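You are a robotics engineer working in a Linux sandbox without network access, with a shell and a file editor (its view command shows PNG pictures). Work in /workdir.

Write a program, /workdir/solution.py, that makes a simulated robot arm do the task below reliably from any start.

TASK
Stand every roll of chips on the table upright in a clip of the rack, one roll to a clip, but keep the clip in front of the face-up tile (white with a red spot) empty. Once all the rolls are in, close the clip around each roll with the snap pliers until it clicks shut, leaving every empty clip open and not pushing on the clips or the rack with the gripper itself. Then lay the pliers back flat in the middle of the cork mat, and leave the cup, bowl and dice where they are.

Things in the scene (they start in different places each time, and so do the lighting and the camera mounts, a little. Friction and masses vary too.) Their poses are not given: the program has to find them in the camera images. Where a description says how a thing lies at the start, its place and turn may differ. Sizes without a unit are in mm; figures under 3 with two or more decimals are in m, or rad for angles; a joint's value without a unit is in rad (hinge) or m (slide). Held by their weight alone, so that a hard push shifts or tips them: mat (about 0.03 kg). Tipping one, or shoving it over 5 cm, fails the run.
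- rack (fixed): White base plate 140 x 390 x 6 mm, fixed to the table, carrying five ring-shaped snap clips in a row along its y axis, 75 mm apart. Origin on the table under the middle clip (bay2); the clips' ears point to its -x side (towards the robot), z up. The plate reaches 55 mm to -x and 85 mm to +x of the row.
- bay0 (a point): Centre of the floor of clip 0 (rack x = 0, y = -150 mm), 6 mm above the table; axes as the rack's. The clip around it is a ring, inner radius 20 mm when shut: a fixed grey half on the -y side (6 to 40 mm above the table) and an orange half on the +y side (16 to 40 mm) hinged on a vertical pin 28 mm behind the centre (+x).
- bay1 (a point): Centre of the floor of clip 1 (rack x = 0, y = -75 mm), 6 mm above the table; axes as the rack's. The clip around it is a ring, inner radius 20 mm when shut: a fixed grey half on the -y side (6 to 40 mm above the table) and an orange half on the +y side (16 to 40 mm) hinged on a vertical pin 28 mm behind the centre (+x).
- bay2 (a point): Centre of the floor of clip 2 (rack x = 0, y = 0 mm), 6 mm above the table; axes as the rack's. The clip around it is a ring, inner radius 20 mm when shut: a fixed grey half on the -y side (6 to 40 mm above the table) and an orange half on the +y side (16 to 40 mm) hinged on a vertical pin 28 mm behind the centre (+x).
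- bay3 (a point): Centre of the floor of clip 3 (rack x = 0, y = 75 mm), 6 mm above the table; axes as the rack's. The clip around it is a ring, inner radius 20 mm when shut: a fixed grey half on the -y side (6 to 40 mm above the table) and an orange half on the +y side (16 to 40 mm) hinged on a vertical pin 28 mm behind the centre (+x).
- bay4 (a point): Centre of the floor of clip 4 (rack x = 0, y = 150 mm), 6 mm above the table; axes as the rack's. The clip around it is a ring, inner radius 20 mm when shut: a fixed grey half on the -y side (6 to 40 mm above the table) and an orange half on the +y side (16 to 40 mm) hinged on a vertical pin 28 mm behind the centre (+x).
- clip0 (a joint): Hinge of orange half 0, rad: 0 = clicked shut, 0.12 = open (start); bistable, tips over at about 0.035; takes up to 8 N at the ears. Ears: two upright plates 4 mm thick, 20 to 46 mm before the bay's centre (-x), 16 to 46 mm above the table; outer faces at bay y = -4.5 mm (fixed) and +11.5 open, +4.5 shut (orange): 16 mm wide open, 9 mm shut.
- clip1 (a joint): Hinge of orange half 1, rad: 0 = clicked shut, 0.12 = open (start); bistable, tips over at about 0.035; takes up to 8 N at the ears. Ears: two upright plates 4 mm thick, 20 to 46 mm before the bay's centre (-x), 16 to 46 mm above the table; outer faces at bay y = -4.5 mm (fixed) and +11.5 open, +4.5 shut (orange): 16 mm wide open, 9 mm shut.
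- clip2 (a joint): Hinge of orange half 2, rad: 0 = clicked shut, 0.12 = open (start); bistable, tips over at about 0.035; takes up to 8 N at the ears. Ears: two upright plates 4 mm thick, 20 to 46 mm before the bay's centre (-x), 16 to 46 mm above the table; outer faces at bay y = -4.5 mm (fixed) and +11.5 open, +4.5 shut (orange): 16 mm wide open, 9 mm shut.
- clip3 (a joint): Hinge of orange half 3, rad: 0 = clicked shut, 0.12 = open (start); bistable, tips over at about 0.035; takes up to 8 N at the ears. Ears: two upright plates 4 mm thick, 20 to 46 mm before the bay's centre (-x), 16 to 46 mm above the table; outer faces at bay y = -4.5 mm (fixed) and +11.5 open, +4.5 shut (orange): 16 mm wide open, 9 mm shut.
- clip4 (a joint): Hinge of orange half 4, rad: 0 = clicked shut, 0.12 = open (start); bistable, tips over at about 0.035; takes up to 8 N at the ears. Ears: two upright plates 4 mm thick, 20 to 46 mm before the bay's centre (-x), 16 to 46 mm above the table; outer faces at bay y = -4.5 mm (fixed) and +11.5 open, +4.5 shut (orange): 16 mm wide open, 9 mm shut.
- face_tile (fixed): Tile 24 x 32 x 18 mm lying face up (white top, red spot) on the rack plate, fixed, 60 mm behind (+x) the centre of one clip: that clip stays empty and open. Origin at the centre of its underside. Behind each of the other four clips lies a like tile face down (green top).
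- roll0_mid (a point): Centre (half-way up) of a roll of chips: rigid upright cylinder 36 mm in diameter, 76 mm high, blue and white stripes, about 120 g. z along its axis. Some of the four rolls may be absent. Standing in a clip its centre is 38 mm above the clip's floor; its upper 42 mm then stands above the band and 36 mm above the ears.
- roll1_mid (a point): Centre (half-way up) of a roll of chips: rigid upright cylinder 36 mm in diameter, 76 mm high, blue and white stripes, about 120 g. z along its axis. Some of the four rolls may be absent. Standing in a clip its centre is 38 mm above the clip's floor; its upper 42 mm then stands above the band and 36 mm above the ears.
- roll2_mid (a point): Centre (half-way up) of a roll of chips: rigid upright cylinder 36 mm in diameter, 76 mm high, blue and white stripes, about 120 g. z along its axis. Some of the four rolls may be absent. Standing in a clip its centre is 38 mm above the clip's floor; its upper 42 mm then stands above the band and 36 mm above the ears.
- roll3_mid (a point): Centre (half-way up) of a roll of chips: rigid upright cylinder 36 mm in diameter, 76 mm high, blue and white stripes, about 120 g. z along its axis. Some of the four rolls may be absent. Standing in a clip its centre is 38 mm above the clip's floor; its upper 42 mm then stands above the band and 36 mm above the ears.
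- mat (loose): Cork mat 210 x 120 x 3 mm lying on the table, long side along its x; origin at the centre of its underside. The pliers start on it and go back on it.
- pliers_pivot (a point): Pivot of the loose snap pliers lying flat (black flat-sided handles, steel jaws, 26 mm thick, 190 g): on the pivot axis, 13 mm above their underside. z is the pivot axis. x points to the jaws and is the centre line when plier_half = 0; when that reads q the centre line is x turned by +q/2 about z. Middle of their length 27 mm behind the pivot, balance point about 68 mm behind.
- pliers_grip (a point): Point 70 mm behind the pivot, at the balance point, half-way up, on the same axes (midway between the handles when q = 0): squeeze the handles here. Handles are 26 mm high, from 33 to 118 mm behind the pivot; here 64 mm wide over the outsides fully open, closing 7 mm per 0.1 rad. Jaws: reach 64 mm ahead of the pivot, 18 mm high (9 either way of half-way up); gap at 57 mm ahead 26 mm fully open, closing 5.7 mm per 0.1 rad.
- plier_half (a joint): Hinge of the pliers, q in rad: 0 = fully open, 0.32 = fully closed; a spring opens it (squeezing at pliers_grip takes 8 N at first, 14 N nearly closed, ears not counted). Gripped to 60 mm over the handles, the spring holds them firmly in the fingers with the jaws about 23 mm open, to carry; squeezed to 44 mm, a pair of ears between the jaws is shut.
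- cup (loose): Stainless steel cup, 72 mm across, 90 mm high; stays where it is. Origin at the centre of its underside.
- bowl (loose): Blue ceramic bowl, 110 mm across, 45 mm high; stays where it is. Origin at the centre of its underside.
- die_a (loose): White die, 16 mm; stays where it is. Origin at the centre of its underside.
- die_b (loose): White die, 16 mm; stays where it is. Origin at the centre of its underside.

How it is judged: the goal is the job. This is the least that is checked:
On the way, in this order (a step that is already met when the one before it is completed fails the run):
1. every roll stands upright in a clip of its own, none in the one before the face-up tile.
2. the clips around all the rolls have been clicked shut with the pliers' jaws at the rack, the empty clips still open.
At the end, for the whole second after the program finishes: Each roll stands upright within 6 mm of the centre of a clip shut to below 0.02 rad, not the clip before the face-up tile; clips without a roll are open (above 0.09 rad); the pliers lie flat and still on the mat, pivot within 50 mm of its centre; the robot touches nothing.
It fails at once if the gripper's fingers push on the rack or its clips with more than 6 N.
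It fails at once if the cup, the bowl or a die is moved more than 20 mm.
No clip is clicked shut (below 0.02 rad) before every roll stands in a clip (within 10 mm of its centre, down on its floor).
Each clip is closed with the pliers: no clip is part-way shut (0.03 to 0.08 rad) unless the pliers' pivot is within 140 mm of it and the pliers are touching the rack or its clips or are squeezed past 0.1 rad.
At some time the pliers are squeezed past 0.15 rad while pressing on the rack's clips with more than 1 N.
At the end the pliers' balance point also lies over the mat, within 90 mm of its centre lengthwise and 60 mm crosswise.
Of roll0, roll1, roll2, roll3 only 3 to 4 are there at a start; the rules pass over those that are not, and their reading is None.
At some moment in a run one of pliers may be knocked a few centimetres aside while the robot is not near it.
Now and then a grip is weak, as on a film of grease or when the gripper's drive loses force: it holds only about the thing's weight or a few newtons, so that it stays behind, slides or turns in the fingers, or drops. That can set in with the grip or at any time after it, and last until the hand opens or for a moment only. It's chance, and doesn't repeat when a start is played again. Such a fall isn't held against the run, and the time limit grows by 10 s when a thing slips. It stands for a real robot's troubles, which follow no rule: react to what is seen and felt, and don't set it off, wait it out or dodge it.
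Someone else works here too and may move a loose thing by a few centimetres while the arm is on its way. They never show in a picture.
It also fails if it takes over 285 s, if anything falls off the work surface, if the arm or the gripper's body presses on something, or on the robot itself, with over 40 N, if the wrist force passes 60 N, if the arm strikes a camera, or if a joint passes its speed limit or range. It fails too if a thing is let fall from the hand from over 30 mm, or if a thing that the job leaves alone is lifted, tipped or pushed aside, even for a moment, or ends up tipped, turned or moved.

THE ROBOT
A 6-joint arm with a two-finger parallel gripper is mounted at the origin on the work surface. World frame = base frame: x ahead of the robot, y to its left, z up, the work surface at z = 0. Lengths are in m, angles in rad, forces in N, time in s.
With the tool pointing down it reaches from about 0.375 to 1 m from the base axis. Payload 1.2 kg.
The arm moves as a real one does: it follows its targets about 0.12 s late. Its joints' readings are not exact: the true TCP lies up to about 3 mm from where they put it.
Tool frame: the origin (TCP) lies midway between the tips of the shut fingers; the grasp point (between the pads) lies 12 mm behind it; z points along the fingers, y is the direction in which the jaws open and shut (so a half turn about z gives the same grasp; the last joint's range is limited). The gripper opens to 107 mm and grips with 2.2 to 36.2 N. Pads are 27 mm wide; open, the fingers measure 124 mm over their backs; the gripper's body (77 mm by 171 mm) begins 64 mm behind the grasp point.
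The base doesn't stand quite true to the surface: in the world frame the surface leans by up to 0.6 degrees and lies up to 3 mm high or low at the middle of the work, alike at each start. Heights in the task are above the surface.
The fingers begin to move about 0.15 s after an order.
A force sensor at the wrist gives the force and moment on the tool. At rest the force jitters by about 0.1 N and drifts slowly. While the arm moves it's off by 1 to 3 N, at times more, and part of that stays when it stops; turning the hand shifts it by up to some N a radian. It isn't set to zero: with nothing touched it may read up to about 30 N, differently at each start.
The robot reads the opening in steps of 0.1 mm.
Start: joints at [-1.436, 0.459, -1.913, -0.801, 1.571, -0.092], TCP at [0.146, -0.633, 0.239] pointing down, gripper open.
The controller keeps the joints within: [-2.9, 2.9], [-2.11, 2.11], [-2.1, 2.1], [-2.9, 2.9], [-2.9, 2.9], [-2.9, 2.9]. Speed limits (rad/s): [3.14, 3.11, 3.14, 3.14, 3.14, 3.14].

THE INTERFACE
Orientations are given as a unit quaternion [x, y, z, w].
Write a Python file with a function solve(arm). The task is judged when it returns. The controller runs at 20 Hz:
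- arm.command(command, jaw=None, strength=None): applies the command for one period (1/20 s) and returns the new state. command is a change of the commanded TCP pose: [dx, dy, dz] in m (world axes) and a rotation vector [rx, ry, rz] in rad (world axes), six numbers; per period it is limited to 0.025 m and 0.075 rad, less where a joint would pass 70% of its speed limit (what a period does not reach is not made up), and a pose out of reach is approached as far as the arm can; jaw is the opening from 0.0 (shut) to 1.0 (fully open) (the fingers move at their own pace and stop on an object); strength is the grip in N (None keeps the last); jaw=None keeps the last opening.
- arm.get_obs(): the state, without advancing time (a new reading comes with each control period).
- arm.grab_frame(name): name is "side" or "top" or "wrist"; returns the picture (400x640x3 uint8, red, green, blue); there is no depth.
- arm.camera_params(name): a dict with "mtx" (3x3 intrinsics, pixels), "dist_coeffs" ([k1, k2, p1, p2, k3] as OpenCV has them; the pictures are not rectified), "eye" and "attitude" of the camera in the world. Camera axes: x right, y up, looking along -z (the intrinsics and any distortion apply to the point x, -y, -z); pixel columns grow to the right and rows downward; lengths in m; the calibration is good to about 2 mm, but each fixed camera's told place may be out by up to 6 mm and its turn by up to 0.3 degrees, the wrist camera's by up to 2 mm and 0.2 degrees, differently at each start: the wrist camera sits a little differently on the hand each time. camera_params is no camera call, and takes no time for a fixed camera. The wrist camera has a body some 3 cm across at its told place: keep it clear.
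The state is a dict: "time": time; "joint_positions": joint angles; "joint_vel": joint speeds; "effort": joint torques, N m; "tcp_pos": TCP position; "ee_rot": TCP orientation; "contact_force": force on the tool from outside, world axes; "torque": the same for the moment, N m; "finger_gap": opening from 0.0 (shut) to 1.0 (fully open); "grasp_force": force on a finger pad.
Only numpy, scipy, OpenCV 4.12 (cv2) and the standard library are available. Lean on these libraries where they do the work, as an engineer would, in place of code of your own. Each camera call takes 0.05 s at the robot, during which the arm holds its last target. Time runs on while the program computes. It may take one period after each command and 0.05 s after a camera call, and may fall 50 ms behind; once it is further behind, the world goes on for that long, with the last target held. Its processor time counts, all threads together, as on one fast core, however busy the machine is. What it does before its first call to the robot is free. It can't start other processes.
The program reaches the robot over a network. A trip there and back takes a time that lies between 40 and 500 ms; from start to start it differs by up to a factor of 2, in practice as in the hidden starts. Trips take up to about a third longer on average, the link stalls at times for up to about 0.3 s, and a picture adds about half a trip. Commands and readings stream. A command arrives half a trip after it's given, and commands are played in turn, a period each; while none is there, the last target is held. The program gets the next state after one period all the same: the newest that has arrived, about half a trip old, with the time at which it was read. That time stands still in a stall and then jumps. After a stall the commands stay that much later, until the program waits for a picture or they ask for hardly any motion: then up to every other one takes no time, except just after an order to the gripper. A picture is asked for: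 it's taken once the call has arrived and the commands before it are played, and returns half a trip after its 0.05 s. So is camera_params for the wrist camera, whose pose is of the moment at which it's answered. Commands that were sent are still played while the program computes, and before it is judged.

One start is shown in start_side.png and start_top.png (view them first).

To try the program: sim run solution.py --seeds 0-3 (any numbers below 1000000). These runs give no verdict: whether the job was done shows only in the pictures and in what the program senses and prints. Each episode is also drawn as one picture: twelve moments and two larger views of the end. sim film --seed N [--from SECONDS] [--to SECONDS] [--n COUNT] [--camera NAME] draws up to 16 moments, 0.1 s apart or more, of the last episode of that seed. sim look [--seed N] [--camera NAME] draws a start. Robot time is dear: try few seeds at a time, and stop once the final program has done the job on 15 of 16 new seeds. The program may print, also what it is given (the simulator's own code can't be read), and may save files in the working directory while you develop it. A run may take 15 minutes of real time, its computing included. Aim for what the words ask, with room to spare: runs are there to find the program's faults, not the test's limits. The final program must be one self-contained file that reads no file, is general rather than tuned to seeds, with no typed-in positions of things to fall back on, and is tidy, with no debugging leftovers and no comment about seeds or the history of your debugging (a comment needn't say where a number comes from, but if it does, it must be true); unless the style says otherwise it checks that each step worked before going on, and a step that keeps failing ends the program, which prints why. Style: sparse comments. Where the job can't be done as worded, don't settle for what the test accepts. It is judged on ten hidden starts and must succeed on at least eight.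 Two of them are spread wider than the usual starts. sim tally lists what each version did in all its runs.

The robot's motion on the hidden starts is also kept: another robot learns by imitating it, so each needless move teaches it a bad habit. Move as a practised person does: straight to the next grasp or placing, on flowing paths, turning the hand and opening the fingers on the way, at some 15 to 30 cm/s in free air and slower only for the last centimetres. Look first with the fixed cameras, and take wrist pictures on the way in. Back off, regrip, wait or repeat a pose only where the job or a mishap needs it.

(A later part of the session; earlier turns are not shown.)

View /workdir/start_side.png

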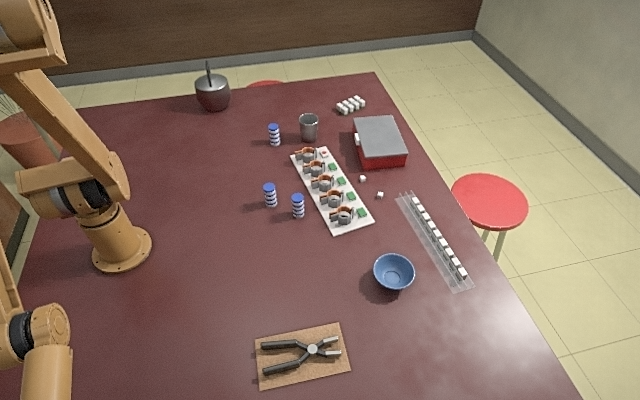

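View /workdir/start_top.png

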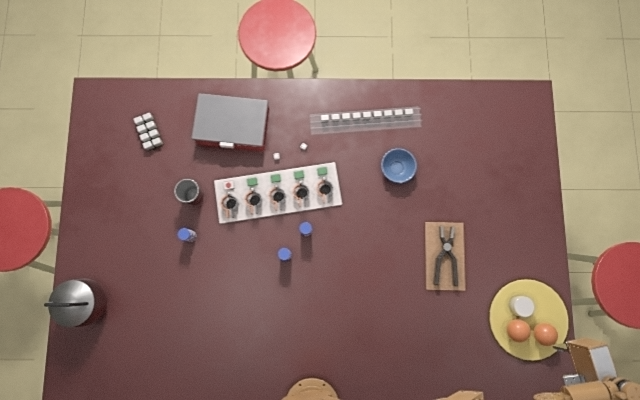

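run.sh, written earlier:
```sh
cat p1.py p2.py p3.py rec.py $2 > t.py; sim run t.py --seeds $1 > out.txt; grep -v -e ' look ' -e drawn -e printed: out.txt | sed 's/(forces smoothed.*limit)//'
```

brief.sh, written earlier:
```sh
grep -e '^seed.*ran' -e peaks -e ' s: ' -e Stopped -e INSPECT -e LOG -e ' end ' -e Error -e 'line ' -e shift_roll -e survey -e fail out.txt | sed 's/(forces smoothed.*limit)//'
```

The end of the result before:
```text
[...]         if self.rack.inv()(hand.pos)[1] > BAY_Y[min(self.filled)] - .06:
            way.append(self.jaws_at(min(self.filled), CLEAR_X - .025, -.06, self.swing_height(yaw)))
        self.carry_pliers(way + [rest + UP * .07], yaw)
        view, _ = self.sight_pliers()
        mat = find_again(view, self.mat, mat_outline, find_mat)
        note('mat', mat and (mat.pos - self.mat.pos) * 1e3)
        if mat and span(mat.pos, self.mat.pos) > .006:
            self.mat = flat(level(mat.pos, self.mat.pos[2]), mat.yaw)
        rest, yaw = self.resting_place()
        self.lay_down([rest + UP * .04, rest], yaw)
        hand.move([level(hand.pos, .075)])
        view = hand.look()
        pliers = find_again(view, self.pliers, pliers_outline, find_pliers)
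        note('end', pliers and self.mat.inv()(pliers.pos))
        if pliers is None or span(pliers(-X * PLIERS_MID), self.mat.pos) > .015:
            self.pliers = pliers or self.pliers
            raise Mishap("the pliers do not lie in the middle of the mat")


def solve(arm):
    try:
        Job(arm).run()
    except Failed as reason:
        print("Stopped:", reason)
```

```bash
cd /workdir && cat p1.py
```

```bash
cd /workdir && cat p2.py; cat rec.py run.sh brief.sh
```

```bash
cd /workdir && head -n 330 p3.py
```

```bash
cd /workdir && tail -n +331 p3.py
```

```text
"""Stand the rolls of chips in the rack, click their clips shut with the pliers, put the pliers back."""
from collections import namedtuple
from itertools import permutations

import cv2
import numpy as np
from scipy.ndimage import gaussian_filter1d, maximum_filter
from scipy.optimize import least_squares, linear_sum_assignment
from scipy.spatial.transform import Rotation

cv2.setNumThreads(1)

# Robot
DT = .05
FULL_GAP = .107
PAD_DEPTH = .012
SHOULDER_Z, UPPER_ARM, FOREARM, WRIST_SIDE, WRIST_LINK, HAND = .2636, .5184, .3791, .06, .1538, .2178
JOINT_RANGE = np.array([2.9, 2.11, 2.1, 2.9, 2.9, 2.9])
SPEED, TURN_SPEED, ACCEL = .28, 1.35, .8

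# Things
ROLL_R, ROLL_H = .018, .076
BAND_Z, BAND_HALF = ROLL_H * (np.arange(4) + .25) / 4, .0049
BAY_Y = .075 * np.arange(-2, 3)
FLOOR_Z, EAR_Z, TILE_X, TILE_Z = .006, .046, .06, .018
MAT_SIZE, MAT_Z = np.array([.21, .12]), .003
GRIP_BACK, JAW_REACH, PLIERS_MID, PLIERS_H = .07, .064, .027, .026
CUP_R, CUP_H, BOWL_R, BOWL_H = .036, .09, .055, .045

WORK_CENTRE, WORK_REACH = np.array([.5, 0, 0]), .55

X, Y, UP = np.eye(3)
BLUE, GREEN, RED, ORANGE, CORK = np.array([[-1, 0, 1], [-.7, 1, -.3], [1, -1, 0], [1, 0, -1], [0, 1, -1]], float)
BRIGHT, GREY, STRIPE, ANY = np.array([[0, .6, .4], [-.7, 0, 1], [1, 0, -.3], [0, 0, 0]], float)


class Failed(Exception):
    """The job cannot go on."""


class Mishap(Exception):
    """A step went wrong and can be tried again."""


# ---------------------------------------------------------------- geometry

def wrap(angle):
    return (angle + np.pi) % (2 * np.pi) - np.pi


def about(axis, angle):
    return Rotation.from_rotvec(np.multiply.outer(angle, axis))


def along(yaw):
    return np.multiply.outer(np.cos(yaw), X) + np.multiply.outer(np.sin(yaw), Y)


def level(p, z):
    return np.array([p[0], p[1], z])


def span(a, b):
    return np.linalg.norm((a - b)[..., :2], axis=-1)


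def hand_turn(yaw, tilt):
    """Hand facing `yaw` with its camera at the rear; `tilt` swings the fingers forward from straight down."""
    return about(UP, yaw) * about(Y, np.pi - tilt)


class Pose(namedtuple("Pose", "pos rot")):
    def __call__(self, points):
        return self.pos + self.rot.apply(points)

    def __mul__(self, other):
        return Pose(self(other.pos), self.rot * other.rot)

    def inv(self):
        return Pose(-self.rot.inv().apply(self.pos), self.rot.inv())

    @property
    def yaw(self):
        x = self.rot.apply(X)
        return np.arctan2(x[1], x[0])

    @property
    def axis(self):
        return self.rot.apply(UP)


def flat(pos, yaw=0.):
    return Pose(np.array(pos, float), about(UP, yaw))


def forward(q):
    base = about(UP, q[..., 0])
    upper = base * about(Y, q[..., 1])
    fore = upper * about(Y, -q[..., 2])
    link = fore * about(Y, q[..., 3])
    hand = link * about(UP, q[..., 4] - np.pi / 2) * about(Y, np.pi / 2)
    pos = (base.apply([0, WRIST_SIDE, SHOULDER_Z]) + upper.apply(UP * UPPER_ARM)
           + fore.apply(UP * FOREARM) + link.apply(UP * WRIST_LINK) + hand.apply(UP * HAND))
    return Pose(pos, hand * about(UP, q[..., 5] + np.pi))


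def inverse(pos, yaw, tilt):
    """Joints (last axis) for TCP poses, with the wrist link folded back towards the base."""
    yaw, tilt = np.asarray(yaw, float), np.asarray(tilt, float)
    wrist = pos - HAND * (along(yaw) * np.sin(tilt)[..., None] - UP * np.cos(tilt)[..., None])
    radius = np.maximum(np.hypot(wrist[..., 0], wrist[..., 1]), WRIST_SIDE)
    q1 = np.arctan2(wrist[..., 1], wrist[..., 0]) - np.arcsin(WRIST_SIDE / radius)
    s, c = np.sin(yaw - q1), np.cos(yaw - q1)
    q5 = -np.arccos(-s * np.sin(tilt))
    pitch = np.arctan2(-np.cos(tilt), -c * np.sin(tilt)) % (2 * np.pi)
    x = np.sqrt(radius ** 2 - WRIST_SIDE ** 2) - WRIST_LINK * np.sin(pitch)
    z = wrist[..., 2] - WRIST_LINK * np.cos(pitch) - SHOULDER_Z
    bend = np.arccos(np.clip((x * x + z * z - UPPER_ARM ** 2 - FOREARM ** 2) / (2 * UPPER_ARM * FOREARM), -1, 1))
    q2 = np.arctan2(x, z) - np.arctan2(FOREARM * np.sin(bend), UPPER_ARM + FOREARM * np.cos(bend))
    q6 = np.arctan2(-s * np.cos(tilt), c)
    return np.stack(np.broadcast_arrays(q1, q2, -bend, pitch - q2 - bend, q5, q6), -1)


def reachable(pos, yaw, tilt, margin=.06):
    q = inverse(pos, yaw, tilt)
    return (np.abs(q) < JOINT_RANGE - margin).all(-1) & (q[..., 2] < -.5)


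# ---------------------------------------------------------------- pictures

class View:
    """A picture with its camera model and a mask of the pixels known to show something else."""

    def __init__(self, image, params, pose):
        self.image = cv2.GaussianBlur(image.astype(np.float32), (0, 0), .6)
        self.mtx, self.dist = np.array(params["mtx"]), np.array(params["dist_coeffs"], float)
        self.eye, self.axes = pose.pos, pose.rot.as_matrix() * [1, -1, -1]
        self.hidden = np.ones(image.shape[:2], np.uint8)
        self.hidden[3:-3, 3:-3] = 0
        self.tcp = None

    def project(self, points):
        c = (points - self.eye) @ self.axes
        x = np.clip(c[..., :2] / np.maximum(c[..., 2:], 1e-3), -1.5, 1.5)
        r2 = (x * x).sum(-1, keepdims=True)
        return x * (1 + r2 * (self.dist[0] + r2 * self.dist[1])) * np.diag(self.mtx)[:2] + self.mtx[:2, 2]

    def on_plane(self, pixels, z):
        x = cv2.undistortPoints(np.asarray(pixels, float).reshape(-1, 1, 2), self.mtx, self.dist)[:, 0]
        rays = np.c_[x, np.ones(len(x))] @ self.axes.T
        return self.eye + rays * (z - self.eye[2]) / rays[:, 2:]

    def colours(self, pixels):
        return cv2.remap(self.image, pixels.astype(np.float32), None, cv2.INTER_LINEAR)

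    def shown(self, pixels):
        h, w = self.hidden.shape
        return self.hidden[np.clip(pixels[..., 1], 0, h - 1).astype(int), np.clip(pixels[..., 0], 0, w - 1).astype(int)] == 0

    def hide(self, points, margin=3):
        hull = cv2.convexHull(self.project(points).astype(np.int32))
        cv2.fillConvexPoly(self.hidden, hull, 1)
        cv2.polylines(self.hidden, [hull], True, 1, 2 * margin)

    def reaches(self, point):
        """Shrinking search ranges in pixels for a thing at `point` that is known to some 6 mm."""
        widest = .006 * self.mtx[0, 0] / np.linalg.norm(point - self.eye)
        return np.maximum(np.round([widest + 1, widest / 2, widest / 4]), 2)

    def plan_view(self, centre, reach, cell):
        """The picture laid on the level plane through `centre`: points, colours and what is shown."""
        steps = np.arange(-reach, reach, cell)
        points = centre + steps[:, None, None] * Y + steps[None, :, None] * X
        pixels = self.project(points)
        return points, self.colours(pixels), self.shown(pixels)


def hsv(colours):
    return cv2.split(cv2.cvtColor(colours, cv2.COLOR_RGB2HSV))


def box(xs, ys, zs):
    return np.array([[x, y, z] for x in xs for y in ys for z in zs])


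def roll_hull(roll):
    ring = ROLL_R * along(np.linspace(0, 2 * np.pi, 16))
    return roll(np.r_[ring, ring + UP * ROLL_H])


# An outline is a table of rows: point, tangent, outward normal, colour that drops on crossing outwards.

def edge(points, tangents, normals, colour):
    return np.hstack(np.broadcast_arrays(points, tangents, normals, colour))


def placed(rows, pose):
    return edge(pose(rows[:, :3]), pose.rot.apply(rows[:, 3:6]), pose.rot.apply(rows[:, 6:9]), rows[:, 9:])


def line(a, b, normal, colour, n):
    return edge(np.linspace(a, b, n + 2)[1:-1], (b - a) / np.linalg.norm(b - a), normal, colour)


def circle(centre, radius, colour, n):
    angles = np.arange(n) * 2 * np.pi / n
    return edge(centre + radius * along(angles), along(angles + np.pi / 2), along(angles), colour)


def slab(eye, xs, ys, top, thick, colour, counts):
    """Silhouette of a flat box: a side that faces the eye ends at its lower edge."""
    corners = box(xs, ys, [top])[[0, 2, 3, 1]]
    sides = []
    for a, b, normal, n in zip(corners, np.roll(corners, -1, 0), (-Y, X, Y, -X), counts * 2):
        drop = UP * thick * ((eye - a) @ normal > 0)
        sides.append(line(a - drop, b - drop, normal, colour, n))
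    return np.vstack(sides)


def ear_outline(eye, y, hinge):
    """Top of a clip's orange ear, without the edges that merge with its own sides."""
    rows = placed(slab(eye, (-.074, -.048), (.0005, .0045), EAR_Z, 0, ORANGE, (6, 2)), flat([.028, y, 0], -hinge))
    sight = eye - rows[:, :3]
    return rows[(sight * rows[:, 6:9]).sum(1) < .01 * np.linalg.norm(sight, axis=1)]


def rack_outline(eye, spare):
    parts = [slab(eye, (-.055, .085), (-.195, .195), FLOOR_Z, .003, BRIGHT, (16, 40))]
    for bay, y in enumerate(BAY_Y):
        parts.append(ear_outline(eye, y, .12))
        if bay == spare:
            parts.append(circle(np.array([TILE_X, y, TILE_Z + .001]), .0083, RED, 16))
        else:
            parts.append(slab(eye, (TILE_X - .011, TILE_X + .011), (y - .0152, y + .0152), TILE_Z, .004, GREEN, (5, 6)))
    return np.vstack(parts)


def roll_rim(eye):
    """Rim of a roll's rounded top, and how squarely the wall below each point faces the eye. Origin under the roll."""
    rim = circle(UP * ROLL_H, .0177, BLUE, 60)
    sight = eye - rim[:, :3]
    facing = (sight * rim[:, 6:9]).sum(1) / np.linalg.norm(sight, axis=1)
    rim[:, :3] += rim[:, 6:9] * .001 * np.minimum(facing, 0)[:, None]
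    return rim, facing


def cap_outline(eye, colour, near_z):
    rim, facing = roll_rim(eye)
    rim[facing > 0, 2] = near_z
    rim[:, 9:] = colour
    return rim


def roll_outline(eye):
    """The white stripes where they face the eye, and the blue silhouette."""
    rim, facing = roll_rim(eye)
    parts = [rim[facing < 0] if eye[2] > ROLL_H else edge(rim[:, :3], rim[:, 3:6], UP, BLUE)[facing > .15][::2]]
    for z, side in [(z, side) for z in BAND_Z for side in (-1, 1)][1:]:
        band = circle(UP * (z + side * BAND_HALF), .0177, ANY, 60)
        parts.append(edge(band[:, :3], band[:, 3:6], side * UP, STRIPE)[facing > .15][::2])
    if facing.max() > .7:
        graze = np.arccos(ROLL_R / np.hypot(eye[0], eye[1]))
        for normal in along(np.arctan2(eye[1], eye[0]) + np.array([graze, -graze])):
            for z in BAND_Z + ROLL_H / 8:
                parts.append(line(normal * ROLL_R + UP * (z - .003), normal * ROLL_R + UP * (z + .003), normal, BLUE, 4))
    return np.vstack(parts)


def pliers_bars(q):
    """Top faces of the handles and the jaws as (rear middle, front middle, width); origin under the pivot."""
    handles, jaws = [], []
    for side in (1, -1):
        swing = about(UP, side * q / 2)
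        handles.append((*swing.apply([[-.116, side * .03, PLIERS_H], [-.0336, side * .0234, PLIERS_H]]), .009))
        jaws.append((*swing.inv().apply([[.0275, side * .0142, .022], [.063, side * .018, .022]]), .009))
    return handles, jaws


def pliers_outline(eye, q=0., held=False):
    """Lying, the handles' sides mirror what they lie on, so only their tops count."""
    handles, jaws = pliers_bars(q)
    parts = [circle(UP * .0234, .012, GREY, 24)]
    for bars, thick, colour, counts in ((handles, .028 * held, ANY if held else GREY, (24, 8)), (jaws, 0, GREY, (10, 4))):
        for rear, front, width in bars:
            bar = flat(rear, np.arctan2(*(front - rear)[1::-1]))
            sides = (-width / 2, width / 2)
            rows = slab(bar.inv()(eye), (0, span(rear, front)), sides, 0, thick, colour, counts)
            if thick:
                rows = np.r_[rows, line(Y * sides[0], Y * sides[1], -X, colour, counts[1])]
            parts.append(placed(rows, bar))
    return np.vstack(parts)


def mat_outline(eye):
    x, y = MAT_SIZE / 2
    return slab(eye, (-x, x), (-y, y), MAT_Z, 0, CORK, (30, 18))


def find_edges(view, rows, pose, reach):
    """Look across each outline point for its edge: points, image normals, edge pixels, strengths."""
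    points = pose(rows[:, :3])
    pixels = view.project(points)
    tangents = view.project(points + pose.rot.apply(rows[:, 3:6]) * 1e-4) - pixels
    outward = view.project(points + pose.rot.apply(rows[:, 6:9]) * 1e-4) - pixels
    normals = tangents[:, ::-1] * [1, -1] / (np.linalg.norm(tangents, axis=1, keepdims=True) + 1e-12)
    normals *= np.sign((normals * outward).sum(1, keepdims=True))
    steps = np.arange(-reach - 1, reach + 1.1, .5)
    profile = view.colours(pixels[:, None] + steps[:, None] * normals[:, None])
    change, tint = profile[:, :-2] - profile[:, 2:], rows[:, 9:]
    drop = np.where(tint.any(1)[:, None], np.einsum("nsc,nc->ns", change, tint), np.linalg.norm(change, axis=2) / 2)
    steps = steps[1:-1]
    best = (drop * (1 - .4 * (steps / reach) ** 2))[:, 1:-1].argmax(1) + 1
    before, peak, after = (drop[np.arange(len(rows)), best + k] for k in (-1, 0, 1))
    offset = steps[best] + .25 * np.clip((before - after) / np.minimum(before - 2 * peak + after, -1e-6), -2, 2)
    keep = view.shown(pixels)
    return rows[keep, :3], normals[keep], (pixels + offset[:, None] * normals)[keep], peak[keep]


def fit(view, outline, guess, shift, turn, reaches=(6, 3, 2)):
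    """Fit an outline to the picture. `shift` and `turn` are the guess's uncertainty along and about its own axes.
    Returns the pose and the share of the shown outline that lies on an edge."""
    scale = np.r_[np.broadcast_to(shift, 3), np.broadcast_to(turn, 3)]

    def moved(x):
        return guess * Pose(x[:3] * scale[:3], Rotation.from_rotvec(x[3:] * scale[3:]))

    def misses(x):
        return ((view.project(moved(x)(points)) - targets) * normals).sum(1)

    def residuals(x):
        miss = misses(x)
        return np.r_[weight * np.sign(miss) * np.sqrt(np.log1p((miss / slack) ** 2)), x]

    x = np.zeros(6)
    for reach in reaches:
        pose = moved(x)
        points, normals, targets, strength = find_edges(view, outline(pose.inv()(view.eye)), pose, reach)
        if len(points) < 20:
            return guess, 0.
        weight, slack = np.clip((strength - 2) / 6, 0, 1), reach / 3
        x = least_squares(residuals, x, xtol=1e-3, ftol=1e-3, max_nfev=8).x
    return moved(x), np.mean((np.abs(misses(x)) < 1.2) & (strength > 3))


def search(view, centre, reach, cell, features, strokes, yaws, count):
    """Likeliest places and headings, on the level plane through `centre`, of a pattern of strokes.
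    A stroke is (from, to, width, value of each feature)."""
    half = int(max(span(end, 0) + width / 2 for *ends, width, _ in strokes for end in ends) / cell) + 1
    points, colours, shown = view.plan_view(centre, reach + half * cell, cell)
    weight = shown.astype(np.float32)
    maps = np.dstack(features(colours)).astype(np.float32)
    around = cv2.blur(weight, (int(.05 / cell) | 1,) * 2) + 1e-3
    means = cv2.blur(maps * weight[..., None], (int(.05 / cell) | 1,) * 2).reshape(maps.shape) / around[..., None]
    maps = (maps - means) * weight[..., None]
    scores = []
    for yaw in yaws:
        pattern = np.zeros((2 * half + 1, 2 * half + 1) + maps.shape[2:], np.float32)
        for a, b, width, values in strokes:
            left = np.cross(UP, b - a) / span(a, b) * width / 2
            corners = about(UP, yaw).apply([a + left, b + left, b - left, a - left])[:, :2] / cell + half
            cv2.fillConvexPoly(pattern, np.round(corners * 16).astype(np.int32), values, shift=4)
        scores.append(cv2.matchTemplate(maps, pattern, cv2.TM_CCORR))
    best, heading = np.max(scores, 0), np.argmax(scores, 0)
    return [(points[half:, half:][i], yaws[heading[i]]) for i in peaks(best, int(.04 / cell))[:count]]


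def peaks(score, size):
    rows, cols = np.nonzero((score == maximum_filter(score, size)) & (score > 0))
    return sorted(zip(rows, cols), key=lambda i: -score[i])


def brightness(colours):
    return np.log(colours @ BRIGHT + 20)


def blueness(colours):
    return colours @ BLUE / (colours[..., 0] + colours[..., 2] + 40)


def roll_blue(colours, least_saturation):
    hue, saturation, _ = hsv(colours)
    return (hue > 216) & (hue < 275) & (saturation > least_saturation)


def find_rack(view):
    """The rack's pose and the bay before the face-up tile, or None."""
    strokes = [(X * .015 - Y * .195, X * .015 + Y * .195, .14, (.4, 0))]
    for y in BAY_Y:
        strokes += [(Y * y - X * .014, Y * y + X * .014, .028, (-1, 0)),
                    (Y * y + X * .05, Y * y + X * .074, .03, (0, 1))]
    (pos, yaw), = search(view, WORK_CENTRE + UP * .012, WORK_REACH - .195, .006,
                         lambda c: (brightness(c), np.clip(c @ GREEN / 20, 0, 1)), strokes, np.arange(-1, 1, .06), 1)
    rack, share = fit(view, lambda eye: rack_outline(eye, None), flat(level(pos, 0), yaw),
                      (.008, .008, .001), (.002, .002, .05), (4, 3, 2))
    tiles = view.colours(view.project(rack(box([TILE_X], BAY_Y, [TILE_Z])))[None])[0]
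    redness = tiles @ RED
    spare = redness.argmax()
    if share < .5 or redness[spare] < 5 or np.delete(redness, spare).max() > 0:
        return None
    return flat(level(rack.pos, 0), rack.yaw), spare


def find_mat(view, centre, reach):
    def cork(colours):
        hue, saturation, _ = hsv(colours)
        return [(hue > 16) & (hue < 44) & (saturation > .12)]

    strokes = [(-X * MAT_SIZE[0] / 2, X * MAT_SIZE[0] / 2, MAT_SIZE[1], (1,))]
    fits = [fit(view, mat_outline, flat(pos - UP * MAT_Z, yaw), (.008, .008, .002), (.003, .003, .08), view.reaches(pos))
            for pos, yaw in search(view, centre + UP * MAT_Z, reach, .006, cork, strokes, np.arange(-1.6, 1.6, .1), 3)]
    return surest(fits, .5)


def find_pliers(view, centre, reach):
    handles, jaws = pliers_bars(0)
    strokes = ([(*bar, (1, -.3)) for bar in handles] + [(*bar, (1, .8)) for bar in jaws]
               + [(-X * .011, X * .011, .02, (1, .8))])
    strokes = [(a + X * PLIERS_MID, b + X * PLIERS_MID, width, values) for a, b, width, values in strokes]
    places = search(view, centre + UP * PLIERS_H, reach, .003, lambda c: (-6 * np.abs(blueness(c)), brightness(c)),
                    strokes, np.arange(-np.pi, np.pi, .1), 2)
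    return surest([fit(view, pliers_outline, flat(pos - UP * PLIERS_H + along(yaw) * PLIERS_MID, yaw),
                       (.005, .005, .002), (.005, .005, .08), view.reaches(pos)) for pos, yaw in places], .38)


def surest(fits, least):
    pose, share = max(fits, key=lambda f: f[1], default=(None, 0))
    return pose if share >= least else None


def find_again(view, pose, outline, finder):
    """A flat thing, where it was last seen or else nearby."""
    unmoved = fit(view, outline, pose, (.004, .004, .001), (.003, .003, .02), view.reaches(pose.pos))
    return surest([unmoved], .8) or finder(view, pose.pos, .11)


def fit_cap(view, foot, colour, reaches):
    """Fits of a standing roll's top. As the light falls, the blue stripe under it joins the top or not."""
    return [fit(view, lambda eye: cap_outline(eye, colour, near_z), flat(foot), (.006, .006, .0003), 1e-4, reaches)
            for near_z in (BAND_Z[-1] + BAND_HALF, ROLL_H)]


def find_standing(view, centre, reach, least_saturation=.04):
    """Upright rolls that stand on the level of `centre`, by their blue tops."""
    cell = .002
    points, colours, shown = view.plan_view(centre + UP * ROLL_H, reach, cell)
    depth = cv2.distanceTransform((roll_blue(colours, least_saturation) & shown).astype(np.uint8), cv2.DIST_L2, 5) * cell
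    rolls = []
    for i in peaks(cv2.GaussianBlur(depth * (depth > .011), (0, 0), 1), 15)[:10]:
        if depth[i] < .024:
            roll = surest(fit_cap(view, points[i] - UP * ROLL_H, BLUE, view.reaches(points[i])), .6)
            if roll and all(span(roll.pos, other.pos) > .03 for other in rolls):
                rolls.append(roll)
    return rolls


def blue_patches(view, centre, reach):
    """Middles of the patches of roll blue within reach of `centre`, largest first."""
    cell = .003
    points, colours, shown = view.plan_view(centre, reach, cell)
    blue = (roll_blue(colours, .09) & (colours @ BLUE > 18) & shown).astype(np.uint8)
    _, _, stats, middles = cv2.connectedComponentsWithStats(cv2.morphologyEx(blue, cv2.MORPH_CLOSE, np.ones((7, 7))))
    areas = stats[1:, cv2.CC_STAT_AREA] * cell ** 2
    return [points[round(middles[i + 1, 1]), round(middles[i + 1, 0])] for i in np.argsort(-areas) if areas[i] > .0005]


def find_fallen(view, patch, floor, highest):
    """A roll in any pose at a blue patch, or None: random poses scored by their stripes, then refined."""
    blue = roll_blue(view.image, .2)
    white = (hsv(view.image)[1] < .22) & ~blue
    stripes = cv2.GaussianBlur(blue - .5 * white, (0, 0), 1).astype(np.float32) * (view.hidden == 0)
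    heights, around = (a.ravel()[:, None] for a in np.meshgrid((np.arange(8) - 3.5) * ROLL_H / 8, np.linspace(-1.1, 1.1, 5)))
    signs = np.tile([-1, 1], 20)

    def unit(vectors):
        return vectors / np.linalg.norm(vectors, axis=-1, keepdims=True)

    def score(centres, axes):
        sight = unit(view.eye - centres)
        side = unit(np.cross(axes, sight))
        front, endwise = np.cross(side, axes)[:, None], (axes * sight).sum(1)
        centres, axes, side = centres[:, None], axes[:, None], side[:, None]
        wall = centres + heights * axes + ROLL_R * (np.cos(around) * front + np.sin(around) * side)
        end = centres + np.sign(endwise)[:, None, None] * axes * ROLL_H / 2 + .012 * np.hstack([side, -side, front, -front])
        beside = centres + heights[1:16:2] * axes + .023 * np.sign(np.arange(8) - 3.5)[:, None] * side
        wall, end, beside = (cv2.remap(stripes, view.project(p).astype(np.float32), None, cv2.INTER_LINEAR) for p in (wall, end, beside))
        return ((wall * signs).mean(1) * np.sqrt(1 - endwise ** 2) + .3 * end.mean(1) * endwise
                - .5 * np.maximum(beside, 0).mean(1))

    rng = np.random.default_rng(0)
    centres = view.on_plane(view.project(patch), 0) + rng.normal(0, .009, (12000, 3)) * [1, 1, 0]
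    axes, z = unit(rng.normal(size=centres.shape)), floor + rng.uniform(ROLL_R, highest, len(centres))
    centres += (view.eye - centres) * (z / view.eye[2])[:, None]
    for spread in (.004, .003, .002, .001):
        best = np.repeat(np.argsort(-score(centres, axes))[:60], 50)
        centres = centres[best] + rng.normal(0, spread, (len(best), 3))
        axes = unit(axes[best] + rng.normal(0, 40 * spread, centres.shape))
    guesses = [Pose(centres[i] - axes[i] * ROLL_H / 2, Rotation.align_vectors([axes[i]], [UP])[0])
               for i in np.argsort(-score(centres, axes))[:40:8]]
    return surest([fit(view, roll_outline, guess, .01, (.15, .15, 1e-4), (4, 3, 2, 2)) for guess in guesses], .65)


def find_round(view, radius, z):
    """Centre of the clearest circle of this radius at this height."""
    cell = .003
    points, colours, _ = view.plan_view(WORK_CENTRE + UP * z, WORK_REACH, cell)
    steps = np.arange(-int(radius / cell) - 3, int(radius / cell) + 4) * cell
    dx, dy = np.meshgrid(steps, steps)
    ring = np.exp(-((np.hypot(dx, dy) - radius) / cell) ** 2)
    gx, gy = (cv2.Sobel(colours, cv2.CV_32F, *order).astype(np.complex64) for order in ((1, 0), (0, 1)))
    doubled = ((gx + 1j * gy) ** 2).sum(2)
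    doubled /= np.abs(doubled) + 40 ** 2
    angle = 2 * np.arctan2(dy, dx)
    score = cv2.filter2D(doubled.real.copy(), -1, ring * np.cos(angle)) + cv2.filter2D(doubled.imag.copy(), -1, ring * np.sin(angle))
    return points[np.unravel_index(score.argmax(), score.shape)]
```

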